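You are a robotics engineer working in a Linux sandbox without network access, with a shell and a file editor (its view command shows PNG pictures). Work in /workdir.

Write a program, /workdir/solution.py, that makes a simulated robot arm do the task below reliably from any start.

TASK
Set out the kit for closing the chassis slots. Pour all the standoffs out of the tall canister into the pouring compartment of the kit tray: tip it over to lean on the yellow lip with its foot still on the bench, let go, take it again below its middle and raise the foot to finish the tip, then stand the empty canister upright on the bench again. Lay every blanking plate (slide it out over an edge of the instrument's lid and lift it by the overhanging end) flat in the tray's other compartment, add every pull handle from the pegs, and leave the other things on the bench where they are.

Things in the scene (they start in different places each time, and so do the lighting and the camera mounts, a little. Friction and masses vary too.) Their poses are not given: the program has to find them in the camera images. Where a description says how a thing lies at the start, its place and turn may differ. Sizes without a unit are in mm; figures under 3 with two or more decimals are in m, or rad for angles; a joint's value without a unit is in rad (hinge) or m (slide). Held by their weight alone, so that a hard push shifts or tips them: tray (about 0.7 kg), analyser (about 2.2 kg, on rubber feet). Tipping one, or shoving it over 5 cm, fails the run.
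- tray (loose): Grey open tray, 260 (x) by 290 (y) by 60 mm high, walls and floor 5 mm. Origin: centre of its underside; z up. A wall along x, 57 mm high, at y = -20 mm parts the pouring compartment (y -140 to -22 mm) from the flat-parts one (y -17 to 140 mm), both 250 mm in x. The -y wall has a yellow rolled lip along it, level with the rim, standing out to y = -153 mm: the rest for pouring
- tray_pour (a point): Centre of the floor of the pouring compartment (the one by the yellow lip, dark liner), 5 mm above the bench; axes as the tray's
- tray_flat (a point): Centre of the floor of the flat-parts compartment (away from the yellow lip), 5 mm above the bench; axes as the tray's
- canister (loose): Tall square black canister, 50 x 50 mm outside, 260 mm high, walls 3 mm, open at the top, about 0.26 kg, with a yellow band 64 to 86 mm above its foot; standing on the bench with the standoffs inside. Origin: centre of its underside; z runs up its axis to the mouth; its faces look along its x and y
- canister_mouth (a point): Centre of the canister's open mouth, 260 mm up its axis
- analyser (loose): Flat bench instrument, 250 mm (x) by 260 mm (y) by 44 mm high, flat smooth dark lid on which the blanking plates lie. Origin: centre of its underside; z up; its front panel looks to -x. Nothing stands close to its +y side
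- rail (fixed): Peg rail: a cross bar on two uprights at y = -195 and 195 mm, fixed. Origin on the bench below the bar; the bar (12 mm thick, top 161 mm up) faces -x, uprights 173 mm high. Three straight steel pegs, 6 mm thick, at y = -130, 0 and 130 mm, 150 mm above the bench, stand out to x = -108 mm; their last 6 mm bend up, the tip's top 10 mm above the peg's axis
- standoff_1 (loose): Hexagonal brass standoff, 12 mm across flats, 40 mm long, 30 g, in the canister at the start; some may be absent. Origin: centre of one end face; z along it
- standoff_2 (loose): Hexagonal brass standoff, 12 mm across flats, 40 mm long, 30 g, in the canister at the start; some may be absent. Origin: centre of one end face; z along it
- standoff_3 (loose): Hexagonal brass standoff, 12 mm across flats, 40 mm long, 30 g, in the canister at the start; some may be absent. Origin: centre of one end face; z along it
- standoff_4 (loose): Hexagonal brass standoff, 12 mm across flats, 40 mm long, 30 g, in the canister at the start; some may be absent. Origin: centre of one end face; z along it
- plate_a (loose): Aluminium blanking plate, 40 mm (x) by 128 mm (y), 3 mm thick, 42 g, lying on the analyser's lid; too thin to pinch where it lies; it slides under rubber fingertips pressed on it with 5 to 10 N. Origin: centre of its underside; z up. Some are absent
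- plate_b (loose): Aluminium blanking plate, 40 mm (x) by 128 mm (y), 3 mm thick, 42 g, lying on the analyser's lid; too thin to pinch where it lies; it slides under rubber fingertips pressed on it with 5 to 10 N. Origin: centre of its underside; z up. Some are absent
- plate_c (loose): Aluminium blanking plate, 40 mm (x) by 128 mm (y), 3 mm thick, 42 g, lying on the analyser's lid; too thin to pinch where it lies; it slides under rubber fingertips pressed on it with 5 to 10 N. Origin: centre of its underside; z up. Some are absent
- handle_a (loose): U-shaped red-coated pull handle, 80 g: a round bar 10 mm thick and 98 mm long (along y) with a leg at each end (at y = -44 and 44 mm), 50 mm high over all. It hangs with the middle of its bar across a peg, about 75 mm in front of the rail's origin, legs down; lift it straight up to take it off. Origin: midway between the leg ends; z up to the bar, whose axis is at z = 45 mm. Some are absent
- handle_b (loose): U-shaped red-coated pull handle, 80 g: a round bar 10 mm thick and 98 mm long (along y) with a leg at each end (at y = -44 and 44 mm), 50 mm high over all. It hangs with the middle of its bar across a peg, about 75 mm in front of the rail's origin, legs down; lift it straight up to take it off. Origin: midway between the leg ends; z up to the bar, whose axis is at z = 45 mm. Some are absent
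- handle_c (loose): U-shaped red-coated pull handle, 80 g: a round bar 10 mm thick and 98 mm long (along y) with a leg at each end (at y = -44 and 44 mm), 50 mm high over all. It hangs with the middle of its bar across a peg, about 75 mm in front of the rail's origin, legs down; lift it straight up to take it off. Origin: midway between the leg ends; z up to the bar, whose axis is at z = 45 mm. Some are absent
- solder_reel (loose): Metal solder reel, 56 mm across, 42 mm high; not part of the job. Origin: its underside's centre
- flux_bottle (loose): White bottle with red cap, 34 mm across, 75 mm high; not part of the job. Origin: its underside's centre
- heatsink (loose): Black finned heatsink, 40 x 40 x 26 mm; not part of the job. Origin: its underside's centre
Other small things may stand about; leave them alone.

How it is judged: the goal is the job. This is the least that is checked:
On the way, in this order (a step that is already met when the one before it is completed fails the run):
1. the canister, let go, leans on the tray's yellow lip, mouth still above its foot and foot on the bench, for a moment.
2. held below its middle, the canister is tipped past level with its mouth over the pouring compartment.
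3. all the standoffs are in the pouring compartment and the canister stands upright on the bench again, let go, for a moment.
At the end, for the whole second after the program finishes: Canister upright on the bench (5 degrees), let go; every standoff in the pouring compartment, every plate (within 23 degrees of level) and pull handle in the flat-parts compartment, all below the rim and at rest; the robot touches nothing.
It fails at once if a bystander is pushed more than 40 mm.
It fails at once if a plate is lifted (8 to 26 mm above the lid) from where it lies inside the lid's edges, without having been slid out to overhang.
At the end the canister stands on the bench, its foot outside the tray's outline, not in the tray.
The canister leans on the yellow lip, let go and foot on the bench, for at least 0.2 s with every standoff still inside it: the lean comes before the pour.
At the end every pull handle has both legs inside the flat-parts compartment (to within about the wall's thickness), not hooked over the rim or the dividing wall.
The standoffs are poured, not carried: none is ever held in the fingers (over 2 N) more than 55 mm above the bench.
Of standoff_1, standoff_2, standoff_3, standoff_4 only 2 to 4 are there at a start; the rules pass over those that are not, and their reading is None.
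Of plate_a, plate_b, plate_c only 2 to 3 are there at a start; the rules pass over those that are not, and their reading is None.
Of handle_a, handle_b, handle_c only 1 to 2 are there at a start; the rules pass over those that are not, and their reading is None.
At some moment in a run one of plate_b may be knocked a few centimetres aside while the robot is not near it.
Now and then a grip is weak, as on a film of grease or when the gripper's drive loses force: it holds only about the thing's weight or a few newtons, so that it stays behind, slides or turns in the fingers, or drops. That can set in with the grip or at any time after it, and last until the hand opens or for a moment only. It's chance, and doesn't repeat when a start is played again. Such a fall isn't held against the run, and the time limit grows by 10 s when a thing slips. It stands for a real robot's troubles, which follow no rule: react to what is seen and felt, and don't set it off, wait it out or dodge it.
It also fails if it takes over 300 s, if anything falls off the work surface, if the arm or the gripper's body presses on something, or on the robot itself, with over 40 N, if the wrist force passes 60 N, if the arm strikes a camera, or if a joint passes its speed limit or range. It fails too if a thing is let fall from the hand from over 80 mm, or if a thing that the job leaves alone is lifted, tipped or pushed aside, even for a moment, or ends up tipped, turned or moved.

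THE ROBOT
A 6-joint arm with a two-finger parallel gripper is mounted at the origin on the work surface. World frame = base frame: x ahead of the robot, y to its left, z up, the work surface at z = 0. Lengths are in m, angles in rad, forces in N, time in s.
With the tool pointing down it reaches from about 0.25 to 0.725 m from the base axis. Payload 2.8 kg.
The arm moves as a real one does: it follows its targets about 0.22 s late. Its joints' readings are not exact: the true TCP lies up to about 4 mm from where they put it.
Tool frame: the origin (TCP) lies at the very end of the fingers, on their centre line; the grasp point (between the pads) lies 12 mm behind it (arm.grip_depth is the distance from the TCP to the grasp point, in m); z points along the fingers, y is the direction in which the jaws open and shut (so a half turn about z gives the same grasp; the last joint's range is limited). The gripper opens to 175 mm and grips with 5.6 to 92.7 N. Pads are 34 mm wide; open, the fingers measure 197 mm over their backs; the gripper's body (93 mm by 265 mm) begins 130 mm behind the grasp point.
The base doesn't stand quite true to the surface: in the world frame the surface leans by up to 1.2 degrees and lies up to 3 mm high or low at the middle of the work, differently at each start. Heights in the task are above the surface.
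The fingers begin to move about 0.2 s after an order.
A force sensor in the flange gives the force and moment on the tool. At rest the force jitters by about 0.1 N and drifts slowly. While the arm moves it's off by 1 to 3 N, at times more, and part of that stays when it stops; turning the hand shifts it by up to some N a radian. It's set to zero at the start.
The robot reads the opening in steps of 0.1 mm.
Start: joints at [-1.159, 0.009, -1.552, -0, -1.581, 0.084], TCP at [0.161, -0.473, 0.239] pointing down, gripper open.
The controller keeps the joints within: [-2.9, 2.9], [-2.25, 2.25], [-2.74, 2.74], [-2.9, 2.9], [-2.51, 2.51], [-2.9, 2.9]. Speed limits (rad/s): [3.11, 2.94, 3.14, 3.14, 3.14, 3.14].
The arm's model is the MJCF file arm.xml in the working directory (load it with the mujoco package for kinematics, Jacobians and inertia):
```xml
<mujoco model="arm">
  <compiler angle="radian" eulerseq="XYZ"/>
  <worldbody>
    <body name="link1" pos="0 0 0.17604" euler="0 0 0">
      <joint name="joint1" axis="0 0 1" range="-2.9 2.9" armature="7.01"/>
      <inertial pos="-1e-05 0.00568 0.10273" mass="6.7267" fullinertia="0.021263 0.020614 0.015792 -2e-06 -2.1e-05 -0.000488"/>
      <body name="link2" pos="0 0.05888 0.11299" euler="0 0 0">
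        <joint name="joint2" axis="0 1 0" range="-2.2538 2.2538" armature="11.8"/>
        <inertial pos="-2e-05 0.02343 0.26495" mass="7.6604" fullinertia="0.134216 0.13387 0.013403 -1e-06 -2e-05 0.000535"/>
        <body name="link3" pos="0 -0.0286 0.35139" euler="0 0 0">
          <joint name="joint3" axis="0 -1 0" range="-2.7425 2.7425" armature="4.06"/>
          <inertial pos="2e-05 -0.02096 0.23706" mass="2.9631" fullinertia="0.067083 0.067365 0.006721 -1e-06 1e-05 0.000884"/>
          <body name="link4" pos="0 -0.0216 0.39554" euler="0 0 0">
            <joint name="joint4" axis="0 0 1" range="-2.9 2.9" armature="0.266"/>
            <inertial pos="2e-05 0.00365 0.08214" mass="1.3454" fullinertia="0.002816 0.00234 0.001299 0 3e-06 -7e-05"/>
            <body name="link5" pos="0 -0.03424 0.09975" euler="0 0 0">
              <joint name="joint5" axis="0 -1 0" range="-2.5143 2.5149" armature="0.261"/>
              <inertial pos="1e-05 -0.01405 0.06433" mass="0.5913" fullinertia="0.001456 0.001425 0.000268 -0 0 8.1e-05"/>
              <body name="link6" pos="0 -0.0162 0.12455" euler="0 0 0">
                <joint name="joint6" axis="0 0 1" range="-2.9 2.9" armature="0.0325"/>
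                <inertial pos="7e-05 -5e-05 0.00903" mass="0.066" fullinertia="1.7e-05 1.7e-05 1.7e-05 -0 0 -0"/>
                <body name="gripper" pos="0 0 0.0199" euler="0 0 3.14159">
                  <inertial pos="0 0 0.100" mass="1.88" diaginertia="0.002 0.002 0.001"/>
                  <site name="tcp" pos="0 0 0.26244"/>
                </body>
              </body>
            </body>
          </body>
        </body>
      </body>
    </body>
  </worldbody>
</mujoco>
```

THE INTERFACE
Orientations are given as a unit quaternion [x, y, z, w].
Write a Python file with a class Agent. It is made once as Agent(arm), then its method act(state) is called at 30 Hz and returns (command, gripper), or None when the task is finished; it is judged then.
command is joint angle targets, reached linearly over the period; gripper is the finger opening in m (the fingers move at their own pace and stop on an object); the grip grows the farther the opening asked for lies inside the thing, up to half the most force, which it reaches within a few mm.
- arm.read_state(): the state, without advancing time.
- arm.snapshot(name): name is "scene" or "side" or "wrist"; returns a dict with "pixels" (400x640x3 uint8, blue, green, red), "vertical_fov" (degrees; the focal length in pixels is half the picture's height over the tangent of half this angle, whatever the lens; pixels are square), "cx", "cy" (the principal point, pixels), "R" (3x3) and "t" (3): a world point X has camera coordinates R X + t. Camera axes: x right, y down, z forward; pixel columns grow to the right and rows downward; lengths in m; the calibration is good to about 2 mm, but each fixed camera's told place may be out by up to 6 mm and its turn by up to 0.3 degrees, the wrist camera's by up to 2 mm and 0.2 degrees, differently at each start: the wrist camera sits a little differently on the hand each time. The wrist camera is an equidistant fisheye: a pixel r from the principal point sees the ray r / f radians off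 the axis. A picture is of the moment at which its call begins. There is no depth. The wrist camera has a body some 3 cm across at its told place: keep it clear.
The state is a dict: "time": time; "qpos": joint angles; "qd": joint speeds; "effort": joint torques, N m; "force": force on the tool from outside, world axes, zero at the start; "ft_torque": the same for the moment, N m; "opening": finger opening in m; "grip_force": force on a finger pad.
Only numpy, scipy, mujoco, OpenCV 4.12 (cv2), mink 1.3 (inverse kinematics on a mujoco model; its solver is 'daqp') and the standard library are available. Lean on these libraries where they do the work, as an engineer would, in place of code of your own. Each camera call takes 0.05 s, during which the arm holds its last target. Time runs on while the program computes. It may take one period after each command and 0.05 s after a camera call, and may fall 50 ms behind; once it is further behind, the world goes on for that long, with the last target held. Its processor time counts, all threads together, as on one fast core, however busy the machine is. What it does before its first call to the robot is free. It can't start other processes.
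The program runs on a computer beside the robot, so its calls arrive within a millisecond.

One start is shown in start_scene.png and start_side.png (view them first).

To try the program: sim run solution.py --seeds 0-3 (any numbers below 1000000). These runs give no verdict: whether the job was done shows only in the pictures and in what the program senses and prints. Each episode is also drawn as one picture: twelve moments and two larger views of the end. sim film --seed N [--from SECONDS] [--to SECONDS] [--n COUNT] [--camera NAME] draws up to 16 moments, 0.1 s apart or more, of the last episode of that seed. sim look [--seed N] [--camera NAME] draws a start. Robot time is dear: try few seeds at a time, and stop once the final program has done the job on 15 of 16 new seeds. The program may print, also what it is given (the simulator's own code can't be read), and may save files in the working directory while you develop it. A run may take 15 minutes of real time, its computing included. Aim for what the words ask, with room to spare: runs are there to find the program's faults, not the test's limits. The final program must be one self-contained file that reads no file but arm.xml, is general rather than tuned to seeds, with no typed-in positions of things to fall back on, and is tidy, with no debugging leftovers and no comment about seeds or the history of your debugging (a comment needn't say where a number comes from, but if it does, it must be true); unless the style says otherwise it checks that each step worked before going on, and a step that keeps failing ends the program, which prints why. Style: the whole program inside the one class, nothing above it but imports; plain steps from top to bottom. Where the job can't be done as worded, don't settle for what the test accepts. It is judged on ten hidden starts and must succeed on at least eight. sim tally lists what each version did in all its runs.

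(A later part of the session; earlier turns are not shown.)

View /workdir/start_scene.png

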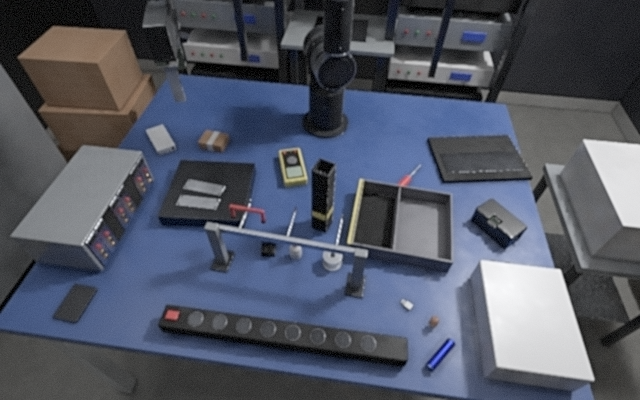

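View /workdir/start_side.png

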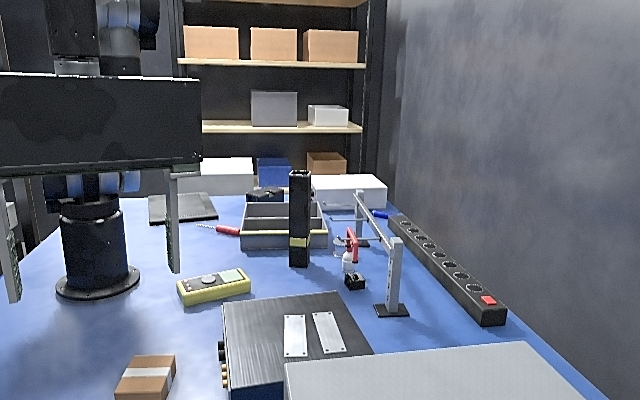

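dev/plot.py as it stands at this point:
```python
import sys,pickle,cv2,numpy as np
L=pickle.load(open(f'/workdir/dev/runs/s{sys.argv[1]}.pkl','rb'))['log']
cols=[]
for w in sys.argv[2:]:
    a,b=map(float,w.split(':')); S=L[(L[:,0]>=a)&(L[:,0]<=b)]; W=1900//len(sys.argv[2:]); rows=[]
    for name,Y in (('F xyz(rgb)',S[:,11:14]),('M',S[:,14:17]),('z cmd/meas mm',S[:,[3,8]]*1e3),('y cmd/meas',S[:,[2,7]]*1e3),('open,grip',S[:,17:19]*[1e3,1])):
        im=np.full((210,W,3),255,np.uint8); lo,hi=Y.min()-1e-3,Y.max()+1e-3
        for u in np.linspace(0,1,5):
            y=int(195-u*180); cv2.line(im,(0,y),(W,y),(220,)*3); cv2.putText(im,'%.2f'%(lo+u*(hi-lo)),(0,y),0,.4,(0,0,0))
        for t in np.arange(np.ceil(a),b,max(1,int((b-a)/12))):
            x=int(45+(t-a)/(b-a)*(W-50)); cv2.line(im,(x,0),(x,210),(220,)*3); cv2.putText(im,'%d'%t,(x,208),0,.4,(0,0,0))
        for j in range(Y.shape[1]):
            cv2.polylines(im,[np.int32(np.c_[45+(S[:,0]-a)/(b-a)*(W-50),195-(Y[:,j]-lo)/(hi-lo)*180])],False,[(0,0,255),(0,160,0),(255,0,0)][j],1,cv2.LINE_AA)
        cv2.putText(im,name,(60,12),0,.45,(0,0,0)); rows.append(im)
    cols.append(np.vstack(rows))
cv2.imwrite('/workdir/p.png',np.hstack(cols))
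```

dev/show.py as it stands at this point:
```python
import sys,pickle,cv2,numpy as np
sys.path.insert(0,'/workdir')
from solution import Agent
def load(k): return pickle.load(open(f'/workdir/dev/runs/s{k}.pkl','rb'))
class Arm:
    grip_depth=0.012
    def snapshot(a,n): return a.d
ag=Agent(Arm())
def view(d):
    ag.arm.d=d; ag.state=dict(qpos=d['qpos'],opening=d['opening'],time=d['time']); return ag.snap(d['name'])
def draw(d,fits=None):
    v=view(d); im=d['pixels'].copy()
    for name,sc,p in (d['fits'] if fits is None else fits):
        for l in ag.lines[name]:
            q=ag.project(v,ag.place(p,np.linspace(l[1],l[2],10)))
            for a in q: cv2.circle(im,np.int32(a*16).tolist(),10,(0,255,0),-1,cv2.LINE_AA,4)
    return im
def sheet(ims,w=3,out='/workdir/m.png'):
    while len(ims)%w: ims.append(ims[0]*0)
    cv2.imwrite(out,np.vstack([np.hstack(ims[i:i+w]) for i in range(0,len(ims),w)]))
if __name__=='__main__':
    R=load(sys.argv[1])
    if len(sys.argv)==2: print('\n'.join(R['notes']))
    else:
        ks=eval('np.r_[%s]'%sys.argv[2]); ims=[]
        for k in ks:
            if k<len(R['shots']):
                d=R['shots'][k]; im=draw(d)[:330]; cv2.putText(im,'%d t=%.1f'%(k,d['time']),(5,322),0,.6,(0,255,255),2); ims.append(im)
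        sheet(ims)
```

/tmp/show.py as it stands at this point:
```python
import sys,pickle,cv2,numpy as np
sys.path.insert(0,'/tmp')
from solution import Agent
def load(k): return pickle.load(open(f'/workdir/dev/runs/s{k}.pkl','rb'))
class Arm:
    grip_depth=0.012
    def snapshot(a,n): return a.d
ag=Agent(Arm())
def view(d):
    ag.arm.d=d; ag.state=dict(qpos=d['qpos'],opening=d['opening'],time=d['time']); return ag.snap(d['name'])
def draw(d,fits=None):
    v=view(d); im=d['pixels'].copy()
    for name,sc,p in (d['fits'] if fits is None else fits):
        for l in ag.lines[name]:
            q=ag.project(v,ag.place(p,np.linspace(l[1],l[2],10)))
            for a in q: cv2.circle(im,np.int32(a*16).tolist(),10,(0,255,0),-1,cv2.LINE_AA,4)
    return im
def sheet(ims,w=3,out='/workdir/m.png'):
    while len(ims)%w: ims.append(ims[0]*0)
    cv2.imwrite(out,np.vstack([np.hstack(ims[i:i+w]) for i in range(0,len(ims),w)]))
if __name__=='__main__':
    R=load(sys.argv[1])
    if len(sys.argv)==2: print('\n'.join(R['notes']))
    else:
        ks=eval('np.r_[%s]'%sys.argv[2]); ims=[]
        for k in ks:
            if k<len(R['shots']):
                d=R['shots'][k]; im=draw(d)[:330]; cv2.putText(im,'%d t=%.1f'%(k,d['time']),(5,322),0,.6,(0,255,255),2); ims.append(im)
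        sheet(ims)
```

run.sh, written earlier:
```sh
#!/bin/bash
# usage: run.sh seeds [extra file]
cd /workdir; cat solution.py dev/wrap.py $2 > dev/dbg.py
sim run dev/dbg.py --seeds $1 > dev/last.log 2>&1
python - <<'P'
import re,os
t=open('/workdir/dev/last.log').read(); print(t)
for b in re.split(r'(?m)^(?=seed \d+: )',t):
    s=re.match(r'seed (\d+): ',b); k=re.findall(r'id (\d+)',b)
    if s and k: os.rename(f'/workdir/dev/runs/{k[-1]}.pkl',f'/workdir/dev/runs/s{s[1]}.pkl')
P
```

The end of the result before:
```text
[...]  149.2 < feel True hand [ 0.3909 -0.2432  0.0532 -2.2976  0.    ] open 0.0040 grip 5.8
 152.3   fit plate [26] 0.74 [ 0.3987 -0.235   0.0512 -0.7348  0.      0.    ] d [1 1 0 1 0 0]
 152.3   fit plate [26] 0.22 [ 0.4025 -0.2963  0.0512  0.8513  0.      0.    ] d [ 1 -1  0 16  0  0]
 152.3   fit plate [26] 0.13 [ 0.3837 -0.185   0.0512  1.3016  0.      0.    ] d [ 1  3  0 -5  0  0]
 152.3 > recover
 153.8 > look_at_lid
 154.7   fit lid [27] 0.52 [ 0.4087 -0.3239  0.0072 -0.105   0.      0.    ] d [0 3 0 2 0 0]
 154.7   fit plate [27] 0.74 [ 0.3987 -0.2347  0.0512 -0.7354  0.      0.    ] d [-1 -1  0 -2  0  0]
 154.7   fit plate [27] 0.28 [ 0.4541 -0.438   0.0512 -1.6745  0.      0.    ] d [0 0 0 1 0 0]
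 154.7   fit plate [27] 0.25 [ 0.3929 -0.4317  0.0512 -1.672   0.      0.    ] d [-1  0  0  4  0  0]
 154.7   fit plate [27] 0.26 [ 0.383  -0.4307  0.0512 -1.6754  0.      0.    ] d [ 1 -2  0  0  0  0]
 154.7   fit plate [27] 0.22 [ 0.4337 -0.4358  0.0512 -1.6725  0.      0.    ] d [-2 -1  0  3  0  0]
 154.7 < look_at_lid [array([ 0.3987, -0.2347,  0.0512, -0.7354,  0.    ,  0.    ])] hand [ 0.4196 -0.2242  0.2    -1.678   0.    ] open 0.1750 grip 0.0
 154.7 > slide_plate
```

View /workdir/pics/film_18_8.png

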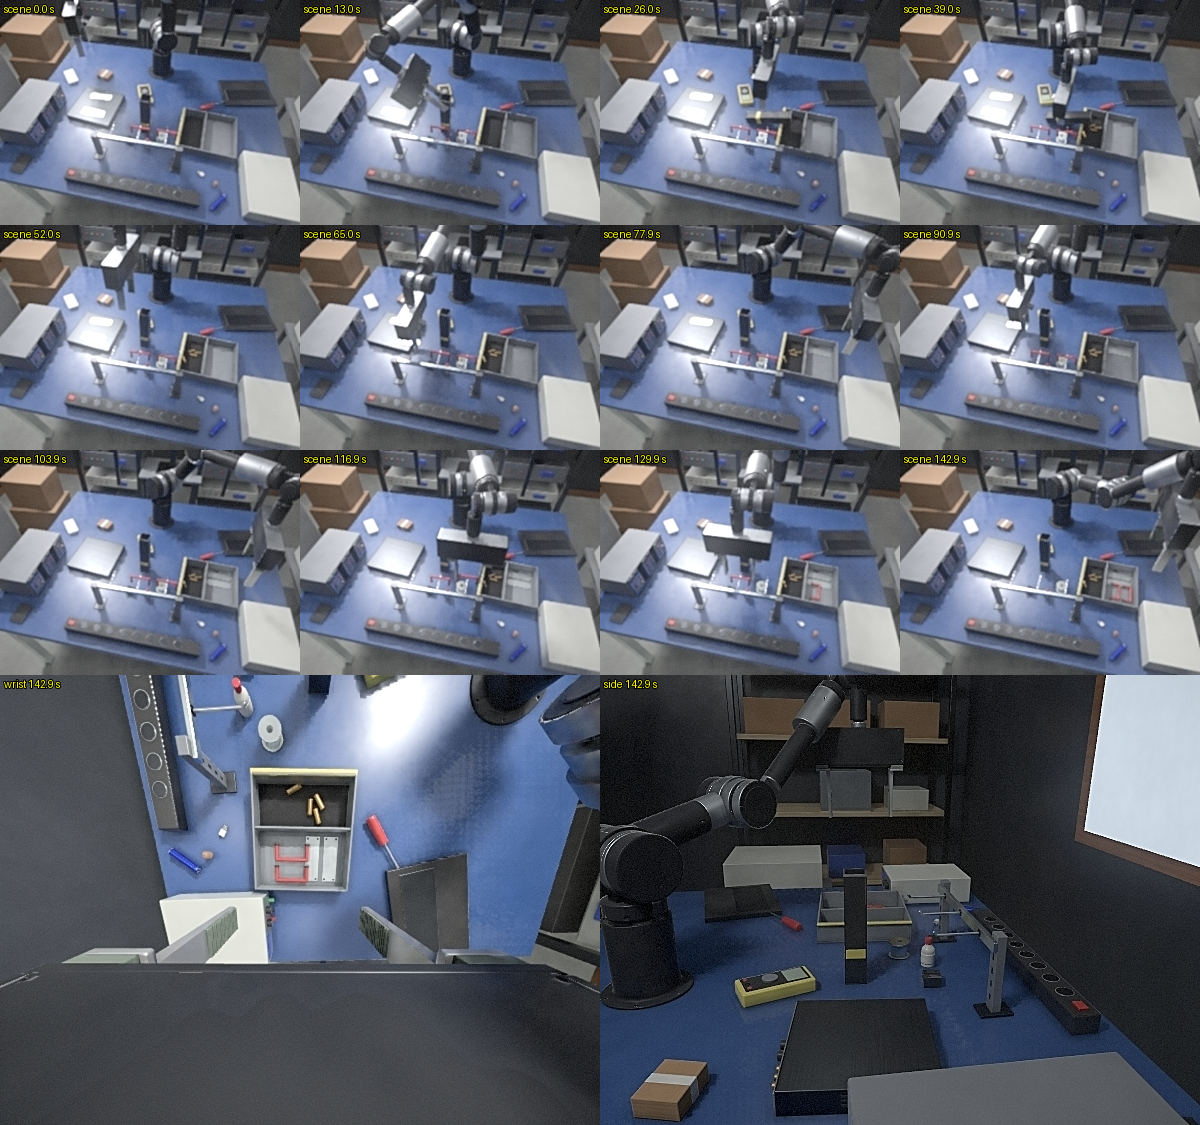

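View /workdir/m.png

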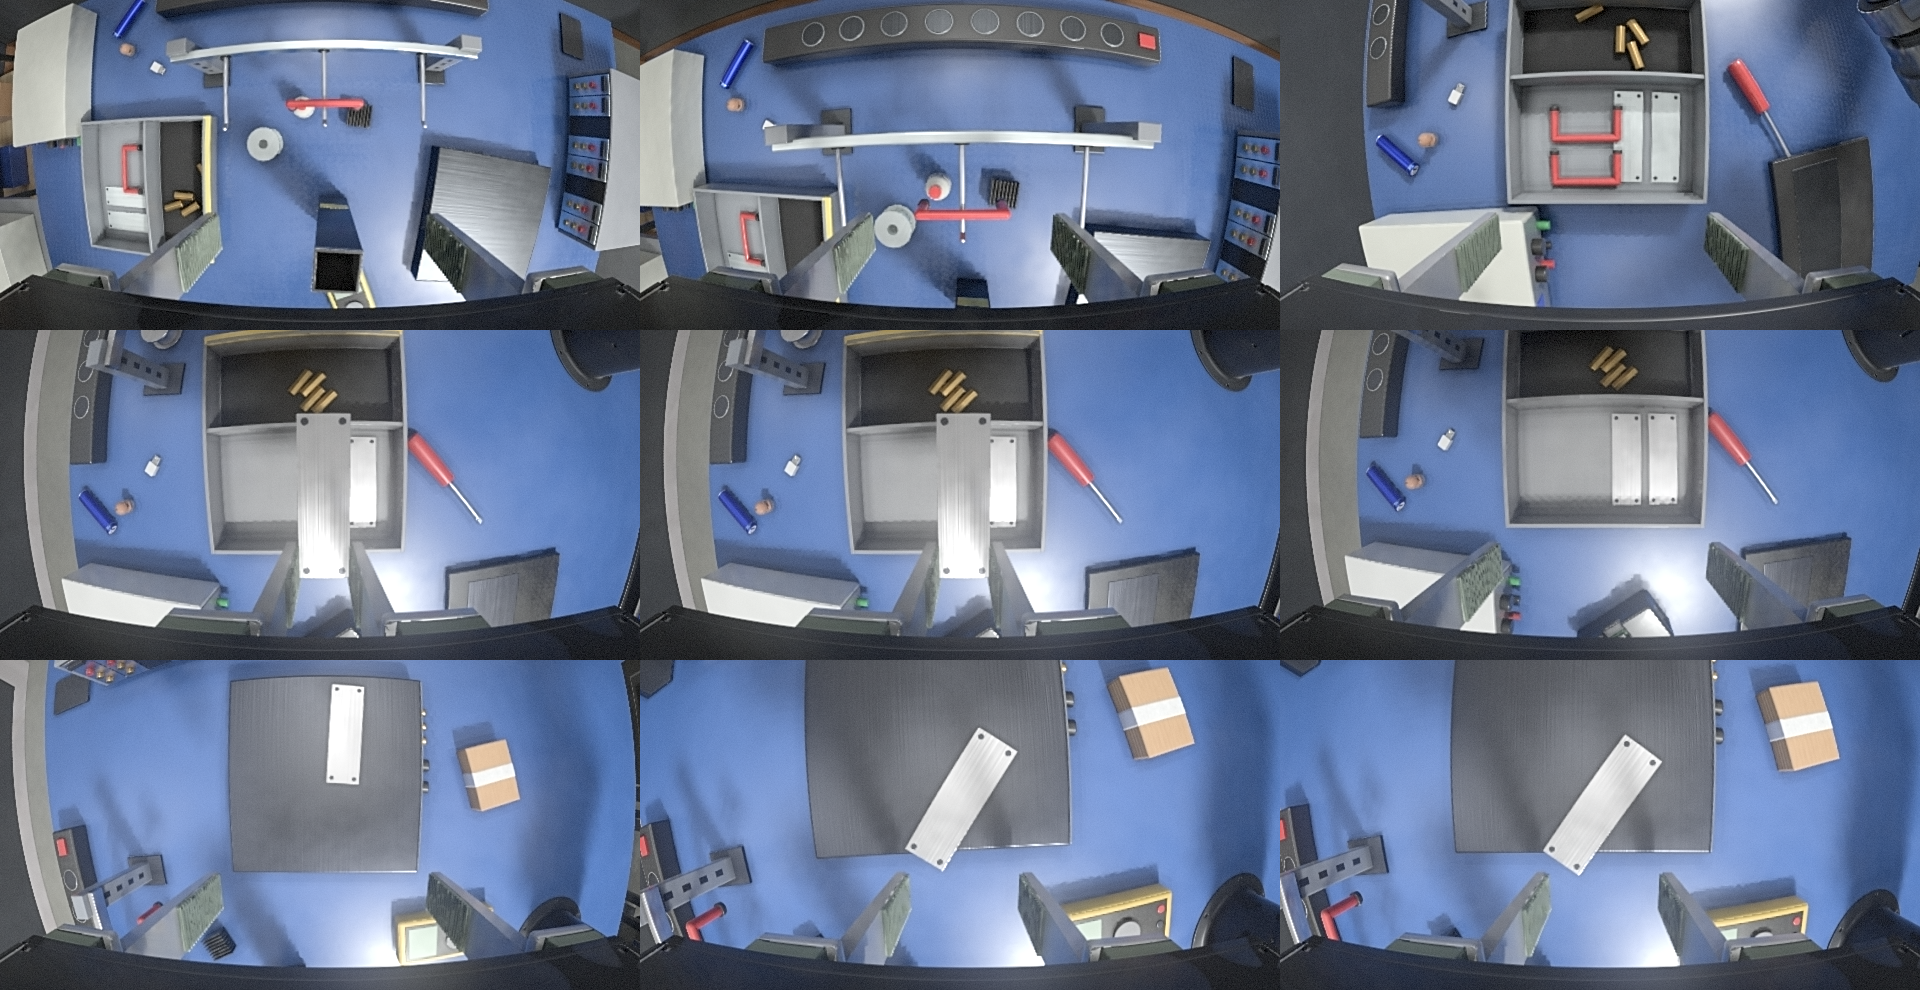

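```bash
cd /workdir; python dev/plot.py 9 133:139.5 142.5:145.5 148.5:152;  python - <<'E'
import pickle,numpy as np
np.set_printoptions(precision=3,suppress=True,linewidth=200)
L=pickle.load(open('dev/runs/s8.pkl','rb'))['log']; print(L[-50::3][:,[0,1,2,3,4,6,7,8,11,12,13,20,21,22,23,24,25]])
E
for s in 4 9 12; do python dev/show.py $s | cut -c1-150 | grep -E "^ *[0-9.]+ (>|brass|  fit (can|mou|held|handle)|< count)" | grep -v "fit.* 0.[012]" | head -70 | awk '{printf "%s | ", $0} END{print "\n"}' | tr -s ' ' | sed 's/\[[^]]*\]//g'; done
```

View /workdir/p.png

```text
[[141.133   0.519   0.48    0.2    -1.634   0.539   0.437   0.197  -1.      4.313   3.108   0.861   1.304   0.117  -0.262  -2.219   2.37 ]
 [141.233   0.518   0.484   0.2    -1.634   0.535   0.454   0.201  -2.026   5.072   2.934   0.854   1.389   0.306  -0.206  -2.259   2.379]
 [141.333   0.518   0.484   0.2    -1.634   0.531   0.47    0.2    -1.185   3.031   1.328   0.84    1.487   0.51   -0.134  -2.291   2.399]
 [141.433   0.518   0.484   0.2    -1.634   0.527   0.476   0.198  -1.498   1.866   0.185   0.829   1.557   0.65   -0.083  -2.312   2.415]
 [141.533   0.518   0.484   0.2    -1.634   0.524   0.479   0.197  -1.86    3.015  -0.397   0.824   1.588   0.714  -0.057  -2.321   2.423]
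 [141.633   0.518   0.484   0.2    -1.634   0.522   0.481   0.199  -0.772   4.874  -2.512   0.822   1.599   0.742  -0.045  -2.324   2.428]
 [141.733   0.518   0.484   0.2    -1.634   0.522   0.481   0.2     0.339   6.301  -5.698   0.82    1.602   0.753  -0.04   -2.326   2.43 ]
 [141.833   0.518   0.484   0.2    -1.634   0.522   0.481   0.2     0.967   8.318  -7.011   0.819   1.604   0.757  -0.037  -2.326   2.431]
 [141.933   0.518   0.484   0.2    -1.634   0.522   0.481   0.2     1.022   8.142  -7.683   0.819   1.605   0.759  -0.036  -2.327   2.432]
 [142.083   0.518   0.484   0.21   -1.634   0.522   0.481   0.2     1.24    7.649  -7.271   0.818   1.606   0.761  -0.035  -2.327   2.432]
 [142.183   0.518   0.484   0.235  -1.634   0.52    0.483   0.202   0.184   8.804  -8.55    0.816   1.614   0.784  -0.022  -2.33    2.437]
 [142.283   0.518   0.484   0.265  -1.634   0.519   0.484   0.208   1.158   8.817  -9.933   0.814   1.607   0.787  -0.011  -2.333   2.442]
 [142.383   0.518   0.484   0.293  -1.634   0.519   0.485   0.225  -0.434   5.814  -7.832   0.812   1.563   0.747  -0.005  -2.334   2.443]
 [142.483   0.518   0.484   0.309  -1.634   0.518   0.484   0.25   -2.194   2.079  -1.901   0.812   1.487   0.669  -0.003  -2.334   2.443]
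 [142.583   0.518   0.481   0.31   -1.627   0.517   0.484   0.277  -2.914   2.42    1.671   0.812   1.402   0.577  -0.001  -2.324   2.443]
 [142.683   0.518   0.47    0.31   -1.587   0.517   0.483   0.297  -2.648   3.343   1.591   0.811   1.338   0.508  -0.001  -2.315   2.443]
 [142.783   0.518   0.449   0.31   -1.519   0.517   0.481   0.307  -3.159   3.098   2.779   0.809   1.317   0.493  -0.     -2.315   2.426]]
 0.0 > survey | 5.1 > locate_canister | 8.9 > lean_canister | 8.9 > shift_canister | 22.0 > locate_canister | 23.8 > pour | 38.2 > locate_canister | 39.5 > stand_canister | 48.9 > locate_canister | 50.7 brass False 7 | 50.7 > shift_canister | 59.1 > locate_canister | 60.9 brass False 8 | 60.9 > look_at_lid | 65.1 > slide_plate | 72.4 > pinch_plate | 75.9 > see_held_plate | 77.0 > put_plate | 78.8 > see_held_plate | 84.8 > count_in_tray | 85.9 < count_in_tray 1 hand  open 0.1750 grip 0.0 | 85.9 > look_at_lid | 89.3 > slide_plate | 97.0 > pinch_plate | 100.5 > see_held_plate | 101.5 > put_plate | 103.4 > see_held_plate | 109.2 > count_in_tray | 110.3 < count_in_tray 2 hand  open 0.1750 grip 0.0 | 110.3 > look_at_lid | 113.7 > look_at_pegs | 116.6 > take_handle | 123.2 > put_handle | 129.8 > count_in_tray | 131.0 < count_in_tray 1 hand  open 0.1750 grip 0.0 | 131.0 > look_at_pegs | 

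 0.0 > survey | 5.2 > locate_canister | 9.8 > lean_canister | 9.8 > shift_canister | 24.5 > locate_canister | 26.3 > pour | 41.0 > locate_canister | 42.3 > stand_canister | 51.5 > locate_canister | 53.4 brass False 7 | 53.4 > shift_canister | 61.6 > locate_canister | 63.5 brass False 8 | 63.5 > look_at_lid | 67.9 > slide_plate | 76.2 > slide_plate | 82.4 > pinch_plate | 86.0 > see_held_plate | 87.0 > put_plate | 88.9 > see_held_plate | 95.2 > count_in_tray | 96.3 < count_in_tray 1 hand  open 0.1750 grip 0.0 | 96.3 > look_at_lid | 99.6 > slide_plate | 107.5 > slide_plate | 113.7 > pinch_plate | 117.2 > see_held_plate | 118.2 > put_plate | 119.9 > see_held_plate | 125.9 > count_in_tray | 127.0 < count_in_tray 2 hand  open 0.1750 grip 0.0 | 127.0 > look_at_lid | 130.4 > slide_plate | 139.9 > slide_plate | 146.1 > slide_plate | 152.3 > recover | 153.8 > look_at_lid | 154.7 > slide_plate | 161.4 > slide_plate | 167.6 > slide_plate | 173.8 > recover | 175.5 > look_at_lid | 176.4 > slide_plate | 183.0 > slide_plate | 189.2 > slide_plate | 195.5 > recover | 197.1 > look_at_lid | 198.1 > slide_plate | 204.8 > slide_plate | 211.1 > slide_plate | 217.4 > recover | 219.0 > look_at_lid | 219.9 > slide_plate | 226.6 > slide_plate | 232.8 > slide_plate | 239.1 > recover | 240.7 > look_at_lid | 241.7 > slide_plate | 248.4 > slide_plate | 254.6 > slide_plate | 260.9 > recover | 262.4 > look_at_lid | 263.3 > slide_plate | 270.0 > slide_plate | 276.2 > slide_plate | 282.5 > recover | 

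 0.0 > survey | 5.1 > locate_canister | 8.7 > lean_canister | 8.7 > shift_canister | 22.5 > locate_canister | 24.3 > pour | 39.0 > locate_canister | 40.3 > stand_canister | 49.8 > locate_canister | 51.8 brass False 7 | 51.8 > shift_canister | 59.4 > locate_canister | 61.4 brass False 8 | 61.4 > look_at_lid | 65.6 > slide_plate | 73.8 > pinch_plate | 77.2 > see_held_plate | 78.2 > put_plate | 80.2 > see_held_plate | 87.2 > count_in_tray | 88.3 < count_in_tray 1 hand  open 0.1750 grip 0.0 | 88.3 > look_at_lid | 91.8 > slide_plate | 98.5 > pinch_plate | 102.0 > see_held_plate | 103.0 > put_plate | 105.1 > see_held_plate | 111.8 > count_in_tray | 113.0 < count_in_tray 2 hand  open 0.1750 grip 0.0 | 113.0 > look_at_lid | 116.4 > slide_plate | 124.1 > pinch_plate | 127.7 > see_held_plate | 128.7 > put_plate | 130.6 > see_held_plate | 137.3 > count_in_tray | 138.5 < count_in_tray 3 hand  open 0.1750 grip 0.0 | 138.5 > look_at_lid | 141.9 > look_at_pegs | 144.7 > take_handle | 151.4 > put_handle | 158.0 > count_in_tray | 159.2 < count_in_tray 1 hand  open 0.1750 grip 0.0 | 159.2 > look_at_pegs | 162.0 > take_handle | 168.7 > put_handle | 175.7 > count_in_tray | 177.1 < count_in_tray 2 hand  open 0.1750 grip 0.0 | 177.1 > look_at_pegs |
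```

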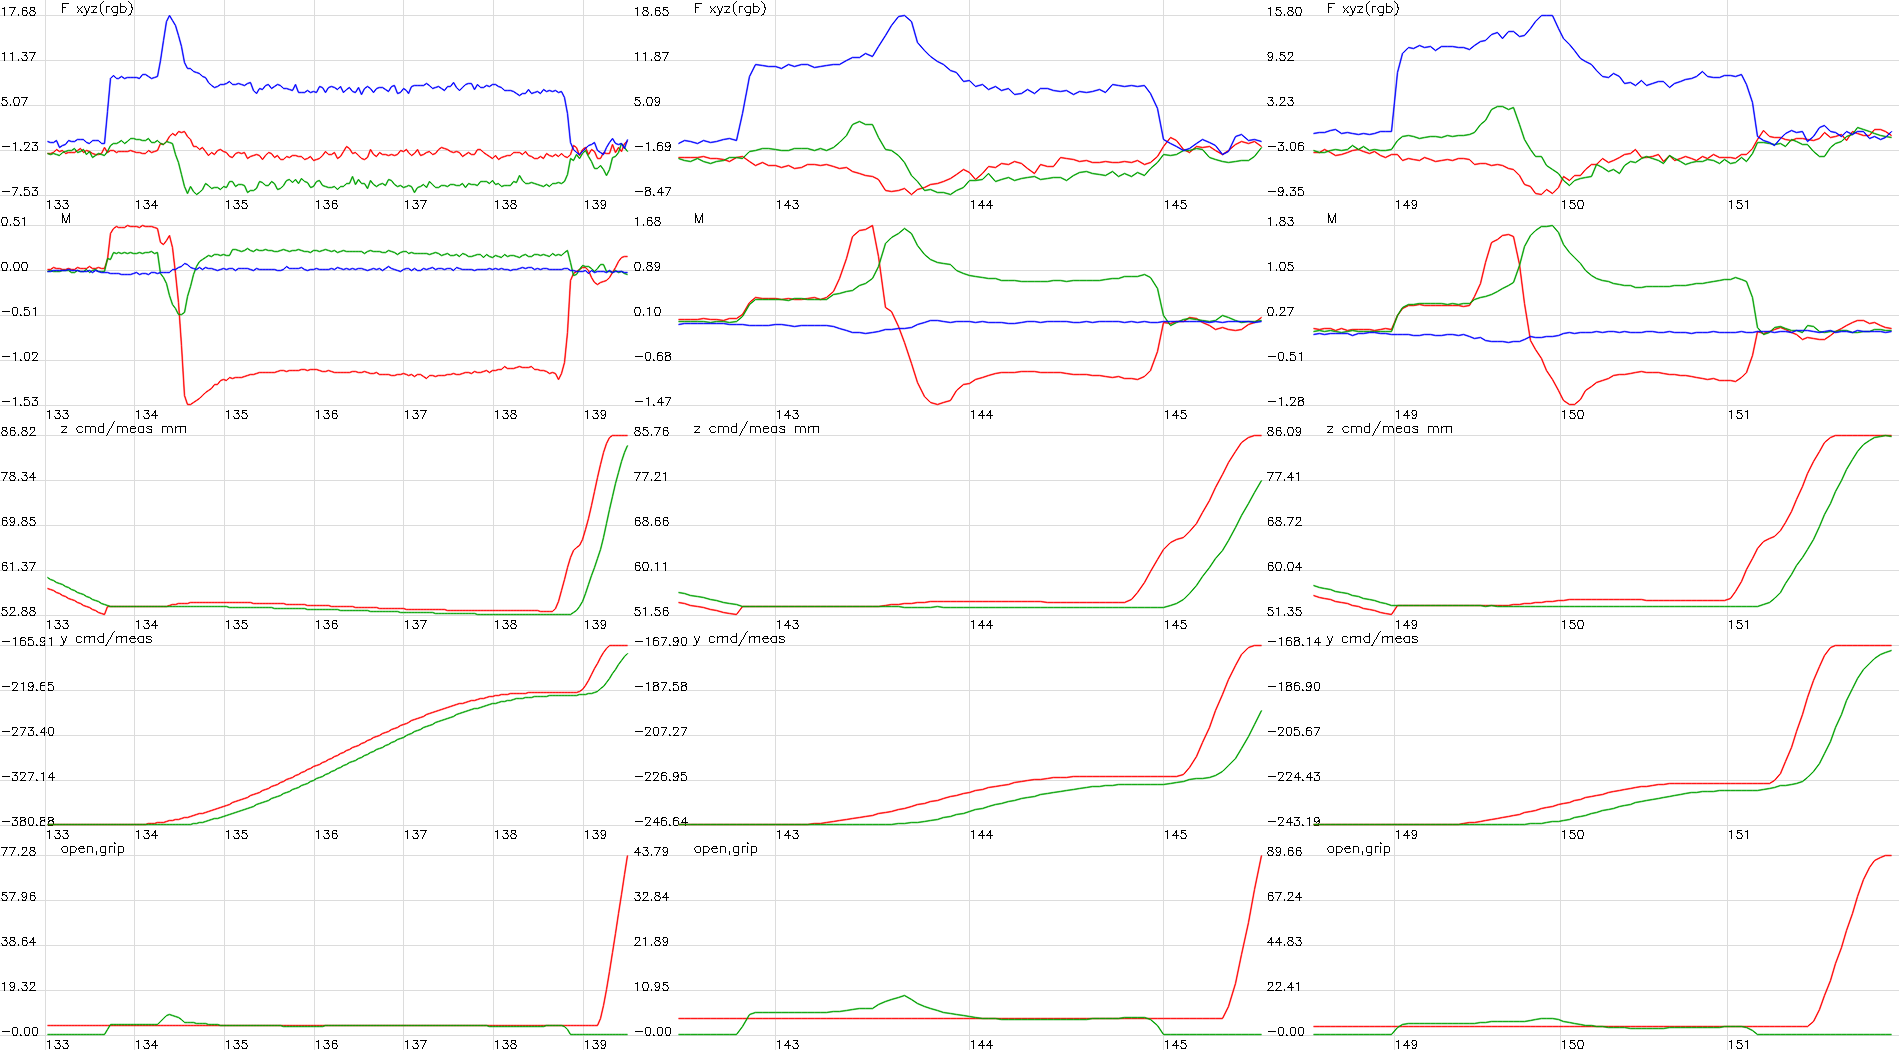

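```bash
cd /workdir; cat > dev/slides.py <<'E'
import sys,re,pickle,numpy as np
np.set_printoptions(precision=2,suppress=True,linewidth=200)
for k in sys.argv[1:]:
    R=pickle.load(open(f'dev/runs/s{k}.pkl','rb')); L=R['log']; print('seed',k)
    on=(L[:,17]<0.035)&(L[:,18]>1)&(L[:,3]<0.07)&(L[:,2]<-0.1)
    e=np.flatnonzero(np.diff(on.astype(int))); 
    for a,b in zip(e[::2],e[1::2]):
        if b-a<20: continue
        P=lambda sh:[f for f in sh['fits'] if f[0]=='plate' and f[1]>.55]
        pre=[s for s in R['shots'] if s['time']<L[a,0]][-1]; post=[s for s in R['shots'] if s['time']>L[b,0]][0]
        if not P(post) or not P(pre): continue
        p0=min(P(pre),key=lambda f:np.linalg.norm(f[2][:2]-L[a,6:8]))[2]; p1=min(P(post),key=lambda f:np.linalg.norm(f[2][:2]-L[b,6:8]))[2]
        m=L[(a+b)//2:b-5]; M=np.linalg.norm(m[:,14:16].mean(0)-L[a-5,14:16])/0.27
        print(' t%.0f hand'%L[a,0],(L[b,6:8]-L[a,6:8])*1e3,'%.0f deg'%np.degrees(L[b,9]-L[a,9]),' plate',(p1-p0)[:2]*1e3,'%.0f deg'%np.degrees(p1[3]-p0[3]),' N %.1f max %.1f T %.1f mu %.2f'%(2*m[:,18].mean(),2*L[a:b,18].max(),M,M/2/m[:,18].mean()), 'lid z %.1f tray z %.1f'%(R['lid'][2]*1e3,R['tray'][2]*1e3))
E
python dev/slides.py 5 4 8 9 12 | head -40; sim film --seed 9 --from 133 --to 146 --n 12 --camera wrist
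```

```text
seed 5
 t59 hand [10.56 92.76] -0 deg  plate [10.39 92.5 ] -0 deg  N 9.1 max 11.2 T 4.5 mu 0.50 lid z -4.5 tray z 4.8
 t84 hand [ 14.8  120.58] -0 deg  plate [ 15.33 120.44] -0 deg  N 9.9 max 13.9 T 5.0 mu 0.50 lid z -4.5 tray z 4.8
seed 4
 t68 hand [ 5.51 84.63] -0 deg  plate [ 5.79 83.97] -0 deg  N 7.8 max 17.2 T 3.9 mu 0.50 lid z 8.5 tray z 3.4
 t92 hand [ 6.06 96.23] -0 deg  plate [ 6.13 95.41] -0 deg  N 8.0 max 17.8 T 4.0 mu 0.49 lid z 8.5 tray z 3.4
seed 8
 t60 hand [ 9.5  94.72] -0 deg  plate [10.38 94.59] -0 deg  N 7.8 max 18.2 T 3.7 mu 0.47 lid z 4.4 tray z 3.6
 t85 hand [ 12.71 109.91] -0 deg  plate [ 13.59 107.52] -3 deg  N 7.6 max 15.9 T 3.4 mu 0.45 lid z 4.4 tray z 3.6
seed 9
 t71 hand [ 11.48 115.97] -0 deg  plate [ 13.33 104.98] -17 deg  N 8.0 max 18.0 T 4.5 mu 0.56 lid z 6.8 tray z -0.2
 t79 hand [ 0.87 17.74] -0 deg  plate [ 1.19 15.32] -3 deg  N 8.4 max 17.1 T 4.6 mu 0.54 lid z 6.8 tray z -0.2
 t103 hand [ -2.51 102.05] -0 deg  plate [-0.4  88.03] -14 deg  N 8.1 max 16.0 T 4.4 mu 0.54 lid z 6.8 tray z -0.2
 t110 hand [ 3.17 19.42] -0 deg  plate [ 3.32 17.2 ] -4 deg  N 8.3 max 14.2 T 4.6 mu 0.55 lid z 6.8 tray z -0.2
 t134 hand [ 15.89 154.39] -0 deg  plate [ 16.03 132.35] -31 deg  N 7.9 max 17.7 T 4.5 mu 0.57 lid z 6.8 tray z -0.2
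 t143 hand [ 5.77 17.71] 34 deg  plate [2.66 3.37] -1 deg  N 8.1 max 19.1 T 4.7 mu 0.58 lid z 6.8 tray z -0.2
 t149 hand [ 5.72 14.46] 35 deg  plate [2.5  2.25] -0 deg  N 7.9 max 16.8 T 4.6 mu 0.58 lid z 6.8 tray z -0.2
 t158 hand [ 5.47 13.74] 36 deg  plate [1.49 1.31] -0 deg  N 7.7 max 15.4 T 4.5 mu 0.58 lid z 6.8 tray z -0.2
 t164 hand [ 5.81 13.25] 36 deg  plate [2.64 1.99] -1 deg  N 8.9 max 16.4 T 5.1 mu 0.58 lid z 6.8 tray z -0.2
 t171 hand [ 5.79 11.2 ] 36 deg  plate [2.43 1.46] 0 deg  N 9.0 max 14.8 T 5.3 mu 0.58 lid z 6.8 tray z -0.2
 t180 hand [ 5.78 10.15] 36 deg  plate [2.87 1.5 ] 0 deg  N 7.2 max 13.7 T 4.2 mu 0.59 lid z 6.8 tray z -0.2
 t186 hand [3.77 7.61] 36 deg  plate [0.96 0.68] 0 deg  N 10.0 max 15.6 T 5.5 mu 0.54 lid z 6.8 tray z -0.2
 t192 hand [3.34 5.82] 36 deg  plate [ 0.79 -0.26] 0 deg  N 9.4 max 13.0 T 4.3 mu 0.46 lid z 6.8 tray z -0.2
 t201 hand [3.49 6.2 ] 36 deg  plate [1.19 0.04] 1 deg  N 7.9 max 13.3 T 4.0 mu 0.51 lid z 6.8 tray z -0.2
 t208 hand [3.68 6.68] 35 deg  plate [1.68 0.42] 1 deg  N 7.2 max 13.3 T 4.1 mu 0.57 lid z 6.8 tray z -0.2
 t214 hand [3.48 6.26] 34 deg  plate [0.93 0.12] 0 deg  N 8.8 max 13.1 T 4.9 mu 0.56 lid z 6.8 tray z -0.2
 t223 hand [3.33 5.68] 34 deg  plate [2.15 0.14] 1 deg  N 8.1 max 15.7 T 4.1 mu 0.51 lid z 6.8 tray z -0.2
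 t230 hand [ 3.09 15.62] 16 deg  plate [1.81 5.7 ] -2 deg  N 8.0 max 17.3 T 4.4 mu 0.55 lid z 6.8 tray z -0.2
 t236 hand [ 2.8  -0.78] 35 deg  plate [ 2.5 -2.2] 3 deg  N 8.5 max 18.7 T 4.4 mu 0.52 lid z 6.8 tray z -0.2
 t245 hand [ 2.71 10.4 ] 16 deg  plate [1.16 2.92] -1 deg  N 8.4 max 17.1 T 4.6 mu 0.55 lid z 6.8 tray z -0.2
 t251 hand [2.45 7.34] 16 deg  plate [1.33 1.61] -0 deg  N 8.8 max 14.5 T 4.7 mu 0.54 lid z 6.8 tray z -0.2
 t258 hand [ 3.3  -3.26] 34 deg  plate [ 3.03 -4.1 ] 5 deg  N 7.9 max 19.6 T 4.1 mu 0.52 lid z 6.8 tray z -0.2
 t267 hand [2.64 8.25] 14 deg  plate [1.42 2.78] -1 deg  N 8.4 max 14.9 T 4.8 mu 0.57 lid z 6.8 tray z -0.2
 t273 hand [2.   4.67] 15 deg  plate [0.74 0.68] -0 deg  N 9.8 max 12.4 T 5.1 mu 0.52 lid z 6.8 tray z -0.2
 t279 hand [2.14 4.32] 15 deg  plate [1.01 0.74] 0 deg  N 9.6 max 13.0 T 5.3 mu 0.56 lid z 6.8 tray z -0.2
seed 12
 t69 hand [ 9.38 97.13] -0 deg  plate [ 8.77 96.44] -0 deg  N 7.9 max 16.9 T 4.1 mu 0.52 lid z 6.5 tray z 2.8
 t95 hand [-10.35  58.48] -0 deg  plate [-11.08  56.05] 3 deg  N 6.9 max 15.9 T 3.7 mu 0.53 lid z 6.5 tray z 2.8
 t120 hand [ 6.95 97.39] -0 deg  plate [ 4.47 90.98] 8 deg  N 7.5 max 17.1 T 4.0 mu 0.53 lid z 6.5 tray z 2.8
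picture: /workdir/pics/part_0_9.png
```

View /workdir/pics/part_0_9.png

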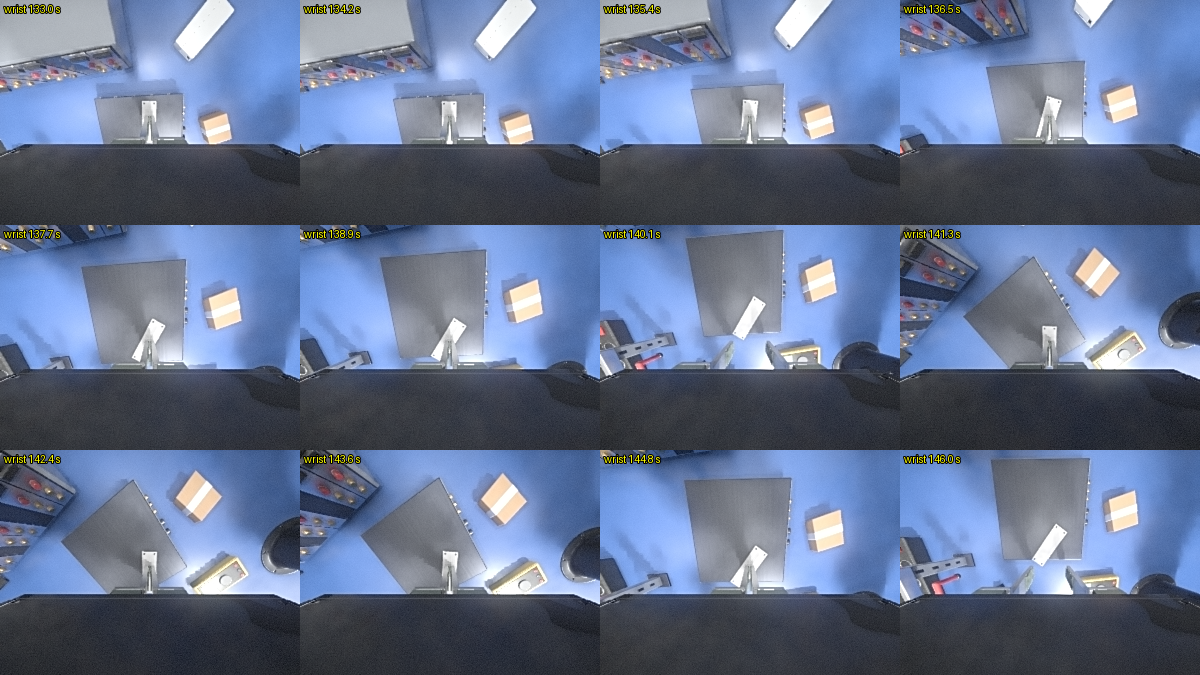

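```bash
cd /workdir; cat > dev/x_slide.py <<'E'
_Dbg=Agent
class Agent(_Dbg):
    def job(s):
        s.q = np.array(s.state["qpos"]); s.hand = s.measured_hand(); s.gap, s.held = s.OPEN, 0.0
        yield from s.survey()
        plates=yield from s.look_at_lid()
        p=max(plates,key=lambda p:p[0]); print(plates)
        V=[dict(),dict(N=14),dict(N=5),dict(turn=np.pi/2,gap=.04),dict(tilt=.1),dict(tilt=-.1),dict(v=.012),dict(at=.035),dict(gap=0.0,v=.08)]
        for o in V:
            y=s.local(s.lid,p[:3])[1]; sg=-1 if y>0.0 else 1
            d=s.direction(s.lid[3]+np.pi/2)*sg*0.055
            start=np.array([*s.place(p,[0,sg*o.get('at',0),.003]),p[3]-np.pi/2+o.get('turn',0),o.get('tilt',0)]); end=start+[*d,0,0]
            s.gap=o.get('gap',.004)
            yield from s.move(start+[0,0,.012,0,0],speed=.25); yield from s.jaws_rest()
            yield from s.lower(.02,2,speed=.008)
            start[2]=s.hand[2]; end[2]=start[2]+s.bench(end)-s.bench(start); M0=np.array(s.log[-45][14:17]); h0=s.measured_hand()
            n=int(.055/o.get('v',.035)*30); trim=0; rec=[]
            for i in range(n+12):
                if i>10: trim+=1.5e-5*np.clip(s.state['force'][2]-s.tare[2]-o.get('N',8),-8,8)
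                yield from s.step(start+s.ease(min(1,i/n))*(end-start)+[0,0,trim,0,0])
                if n*.6<i<n: rec.append([*(s.state['ft_torque']-M0),s.state['grip_force']*2,s.state['force'][2]-s.tare[2]])
            h1=s.measured_hand(); r=np.mean(rec,0)
            yield from s.move(s.hand+[0,0,.02,0,0],speed=.08); s.gap=.09
            yield from s.move([*s.place(p,[0,.07,.06])+d,p[3]-np.pi/2,0]); v=yield from s.look()
            q=min(s.find_plates([v],p[:2]+d[:2]/2,(.02,.05),s.lid[2]+.044,.5),key=lambda q:np.linalg.norm(q[:2]-p[:2]-d[:2]))
            print(o,'hand',np.round((h1-h0)[:2]*1e3,1),'plate',np.round((q-p)[:2]*1e3,1),'rot %.1f'%np.degrees(q[3]-p[3]),'M',r[:3],'N %.1f %.1f mu %.2f'%(r[3],r[4],np.hypot(*r[:2])/.27/r[3])); p=q
E
time dev/run.sh 9 dev/x_slide.py
```

```text
seed 9: ran (72.13 s, 2.47 s of it while the program computed)
  peaks (forces smoothed over 0.04 s; joint_speed as a share of its limit): {'wrist_N': 17.52, 'joint_speed': 0.51}
  printed:
    [array([ 0.468 , -0.3421,  0.0495, -0.0537,  0.    ,  0.    ]), array([ 0.4031, -0.3426,  0.0495,  0.0796,  0.    ,  0.    ]), array([ 0.3428, -0.3115,  0.0495,  0.0123,  0.    ,  0.    ])]
    {} hand [ 4.6 51.7] plate [ 5.2 47.1] rot -7.7 M [-1.1396  0.1658  0.0351] N 7.5 7.9 mu 0.57
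    {'N': 14} hand [ -5.1 -54.1] plate [ -5.5 -49. ] rot 6.1 M [ 1.9007 -0.1254 -0.0307] N 14.6 14.1 mu 0.48
    {'N': 5} hand [ 5.7 54.4] plate [ 2.5 37.1] rot -4.9 M [-0.4362  0.0586  0.0137] N 2.9 3.1 mu 0.57
    {'turn': 1.5707963267948966, 'gap': 0.04} hand [ -5.1 -53.7] plate [ -7.6 -49.4] rot 6.0 M [ 0.9768 -0.0884 -0.0354] N 8.5 8.2 mu 0.43
    {'tilt': 0.1} hand [ 4.4 50.9] plate [ 3.3 50.1] rot -3.8 M [-1.2043  0.1133  0.0202] N 8.0 8.0 mu 0.56
    {'tilt': -0.1} hand [ -4.3 -52.2] plate [ -5.9 -50.4] rot 6.8 M [ 1.2755 -0.1116 -0.0277] N 8.2 8.5 mu 0.58
    {'v': 0.012} hand [ 4.7 51.9] plate [ 5.3 49.2] rot -6.7 M [-1.1799  0.1933 -0.0011] N 7.7 8.0 mu 0.57
    {'at': 0.035} hand [ -5.5 -54.2] plate [ -5.8 -54.2] rot 0.2 M [ 1.0825 -0.1342 -0.0173] N 8.5 8.5 mu 0.48
    {'gap': 0.0, 'v': 0.08} hand [ 4.8 50.8] plate [ 4.8 48.3] rot -4.0 M [-1.7722  0.2405  0.0148] N 12.4 11.7 mu 0.54
    id 03660 wall 181 snap 9 n 14
seed 9 drawn, picture: /workdir/pics/film_19_9.png
1 run


real	3m10.912s
user	0m0.137s
sys	0m0.059s
```

```bash
cd /workdir; python - <<'E'
s=open('dev/x_slide.py').read()
i=s.index("        V=["); j=s.index("        for o in V")
s=s[:i]+"        V=[dict(at=.035,gap=0)]*2+[dict(at=.02,gap=0,N=10)]*2+[dict(turn=np.pi/2,tilt=.1,gap=0,at=.015,side=.017)]*2+[dict(at=.035,gap=0,skew=.02)]*2+[dict(at=-.064-.017-.004,gap=0,N=4)]*2\n"+s[j:]
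s=s.replace("start=np.array([*s.place(p,[0,","d=d+s.direction(s.lid[3])*o.get('skew',0)*sg\n            start=np.array([*s.place(p,[o.get('side',0),").replace("sg*0.055","sg*0.065").replace("n=int(.055","n=int(.065").replace("sg=-1 if y>0.0","sg=-1 if y>0.01").replace("print(o,'hand'","print(o,'yaw %.1f'%np.degrees(p[3]-s.lid[3]),'hand'").replace("(.02,.05)","(.03,.06)")
open('dev/x_slide.py','w').write(s)
E
time dev/run.sh 9 dev/x_slide.py
```

```text
seed 9: ran (82.71 s, 2.96 s of it while the program computed)
  peaks (forces smoothed over 0.04 s; joint_speed as a share of its limit): {'wrist_N': 21.23, 'joint_speed': 0.51}
  printed:
    [array([ 0.468 , -0.342 ,  0.0495, -0.0535,  0.    ,  0.    ]), array([ 0.4031, -0.3426,  0.0495,  0.0801,  0.    ,  0.    ]), array([ 0.3428, -0.3116,  0.0495,  0.0135,  0.    ,  0.    ])]
    {'at': 0.035, 'gap': 0} yaw 3.1 hand [ 6.  61.5] plate [ 4.3 59.7] rot -4.0 M [-1.1983  0.1137  0.0256] N 8.0 7.7 mu 0.56
    {'at': 0.035, 'gap': 0} yaw -1.0 hand [ -6.6 -64.2] plate [ -6.8 -64.2] rot 0.1 M [ 1.0774 -0.1222 -0.0067] N 8.6 8.1 mu 0.47
    {'at': 0.02, 'gap': 0, 'N': 10} yaw -0.9 hand [ 5.8 60.3] plate [ 5.4 59.7] rot -1.1 M [-1.3719  0.2039  0.0063] N 9.7 9.6 mu 0.53
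    {'at': 0.02, 'gap': 0, 'N': 10} yaw -2.0 hand [ -6.3 -63.9] plate [ -7.4 -62.7] rot 2.5 M [ 1.3092 -0.1028 -0.0157] N 10.2 10.1 mu 0.48
    {'turn': 1.5707963267948966, 'tilt': 0.1, 'gap': 0, 'at': 0.015, 'side': 0.017} yaw 0.5 hand [ 6.4 62.2] plate [ 6.5 62.2] rot -0.2 M [-1.1187  0.0114 -0.0422] N 7.7 7.8 mu 0.54
    {'turn': 1.5707963267948966, 'tilt': 0.1, 'gap': 0, 'at': 0.015, 'side': 0.017} yaw 0.3 hand [ -6.3 -63.8] plate [ -6.2 -63.6] rot -0.1 M [ 1.1927 -0.2661  0.0378] N 8.6 8.2 mu 0.52
    {'at': 0.035, 'gap': 0, 'skew': 0.02} yaw 0.2 hand [25.  58.8] plate [18.2 54.8] rot -10.0 M [-1.0476  0.3938 -0.0077] N 7.4 7.6 mu 0.56
    {'at': 0.035, 'gap': 0, 'skew': 0.02} yaw -9.8 hand [-26.1 -62.3] plate [-26.  -62.3] rot 0.2 M [ 1.0563 -0.4167 -0.0093] N 8.6 8.6 mu 0.49
    {'at': -0.085, 'gap': 0, 'N': 4} yaw -9.7 hand [ 6.9 64.5] plate [ 9.8 59.5] rot -2.1 M [-0.2097  0.0332 -0.0049] N 1.1 0.8 mu 0.75
    {'at': -0.085, 'gap': 0, 'N': 4} yaw -11.8 hand [ -6.9 -64.3] plate [ -8.  -60.1] rot -0.4 M [ 0.038  -0.0001  0.0177] N 0.2 -0.5 mu 0.67
    id 03660 wall 190 snap 9 n 15
seed 9 drawn, picture: /workdir/pics/film_20_9.png
1 run


real	3m20.445s
user	0m0.086s
sys	0m0.044s
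```

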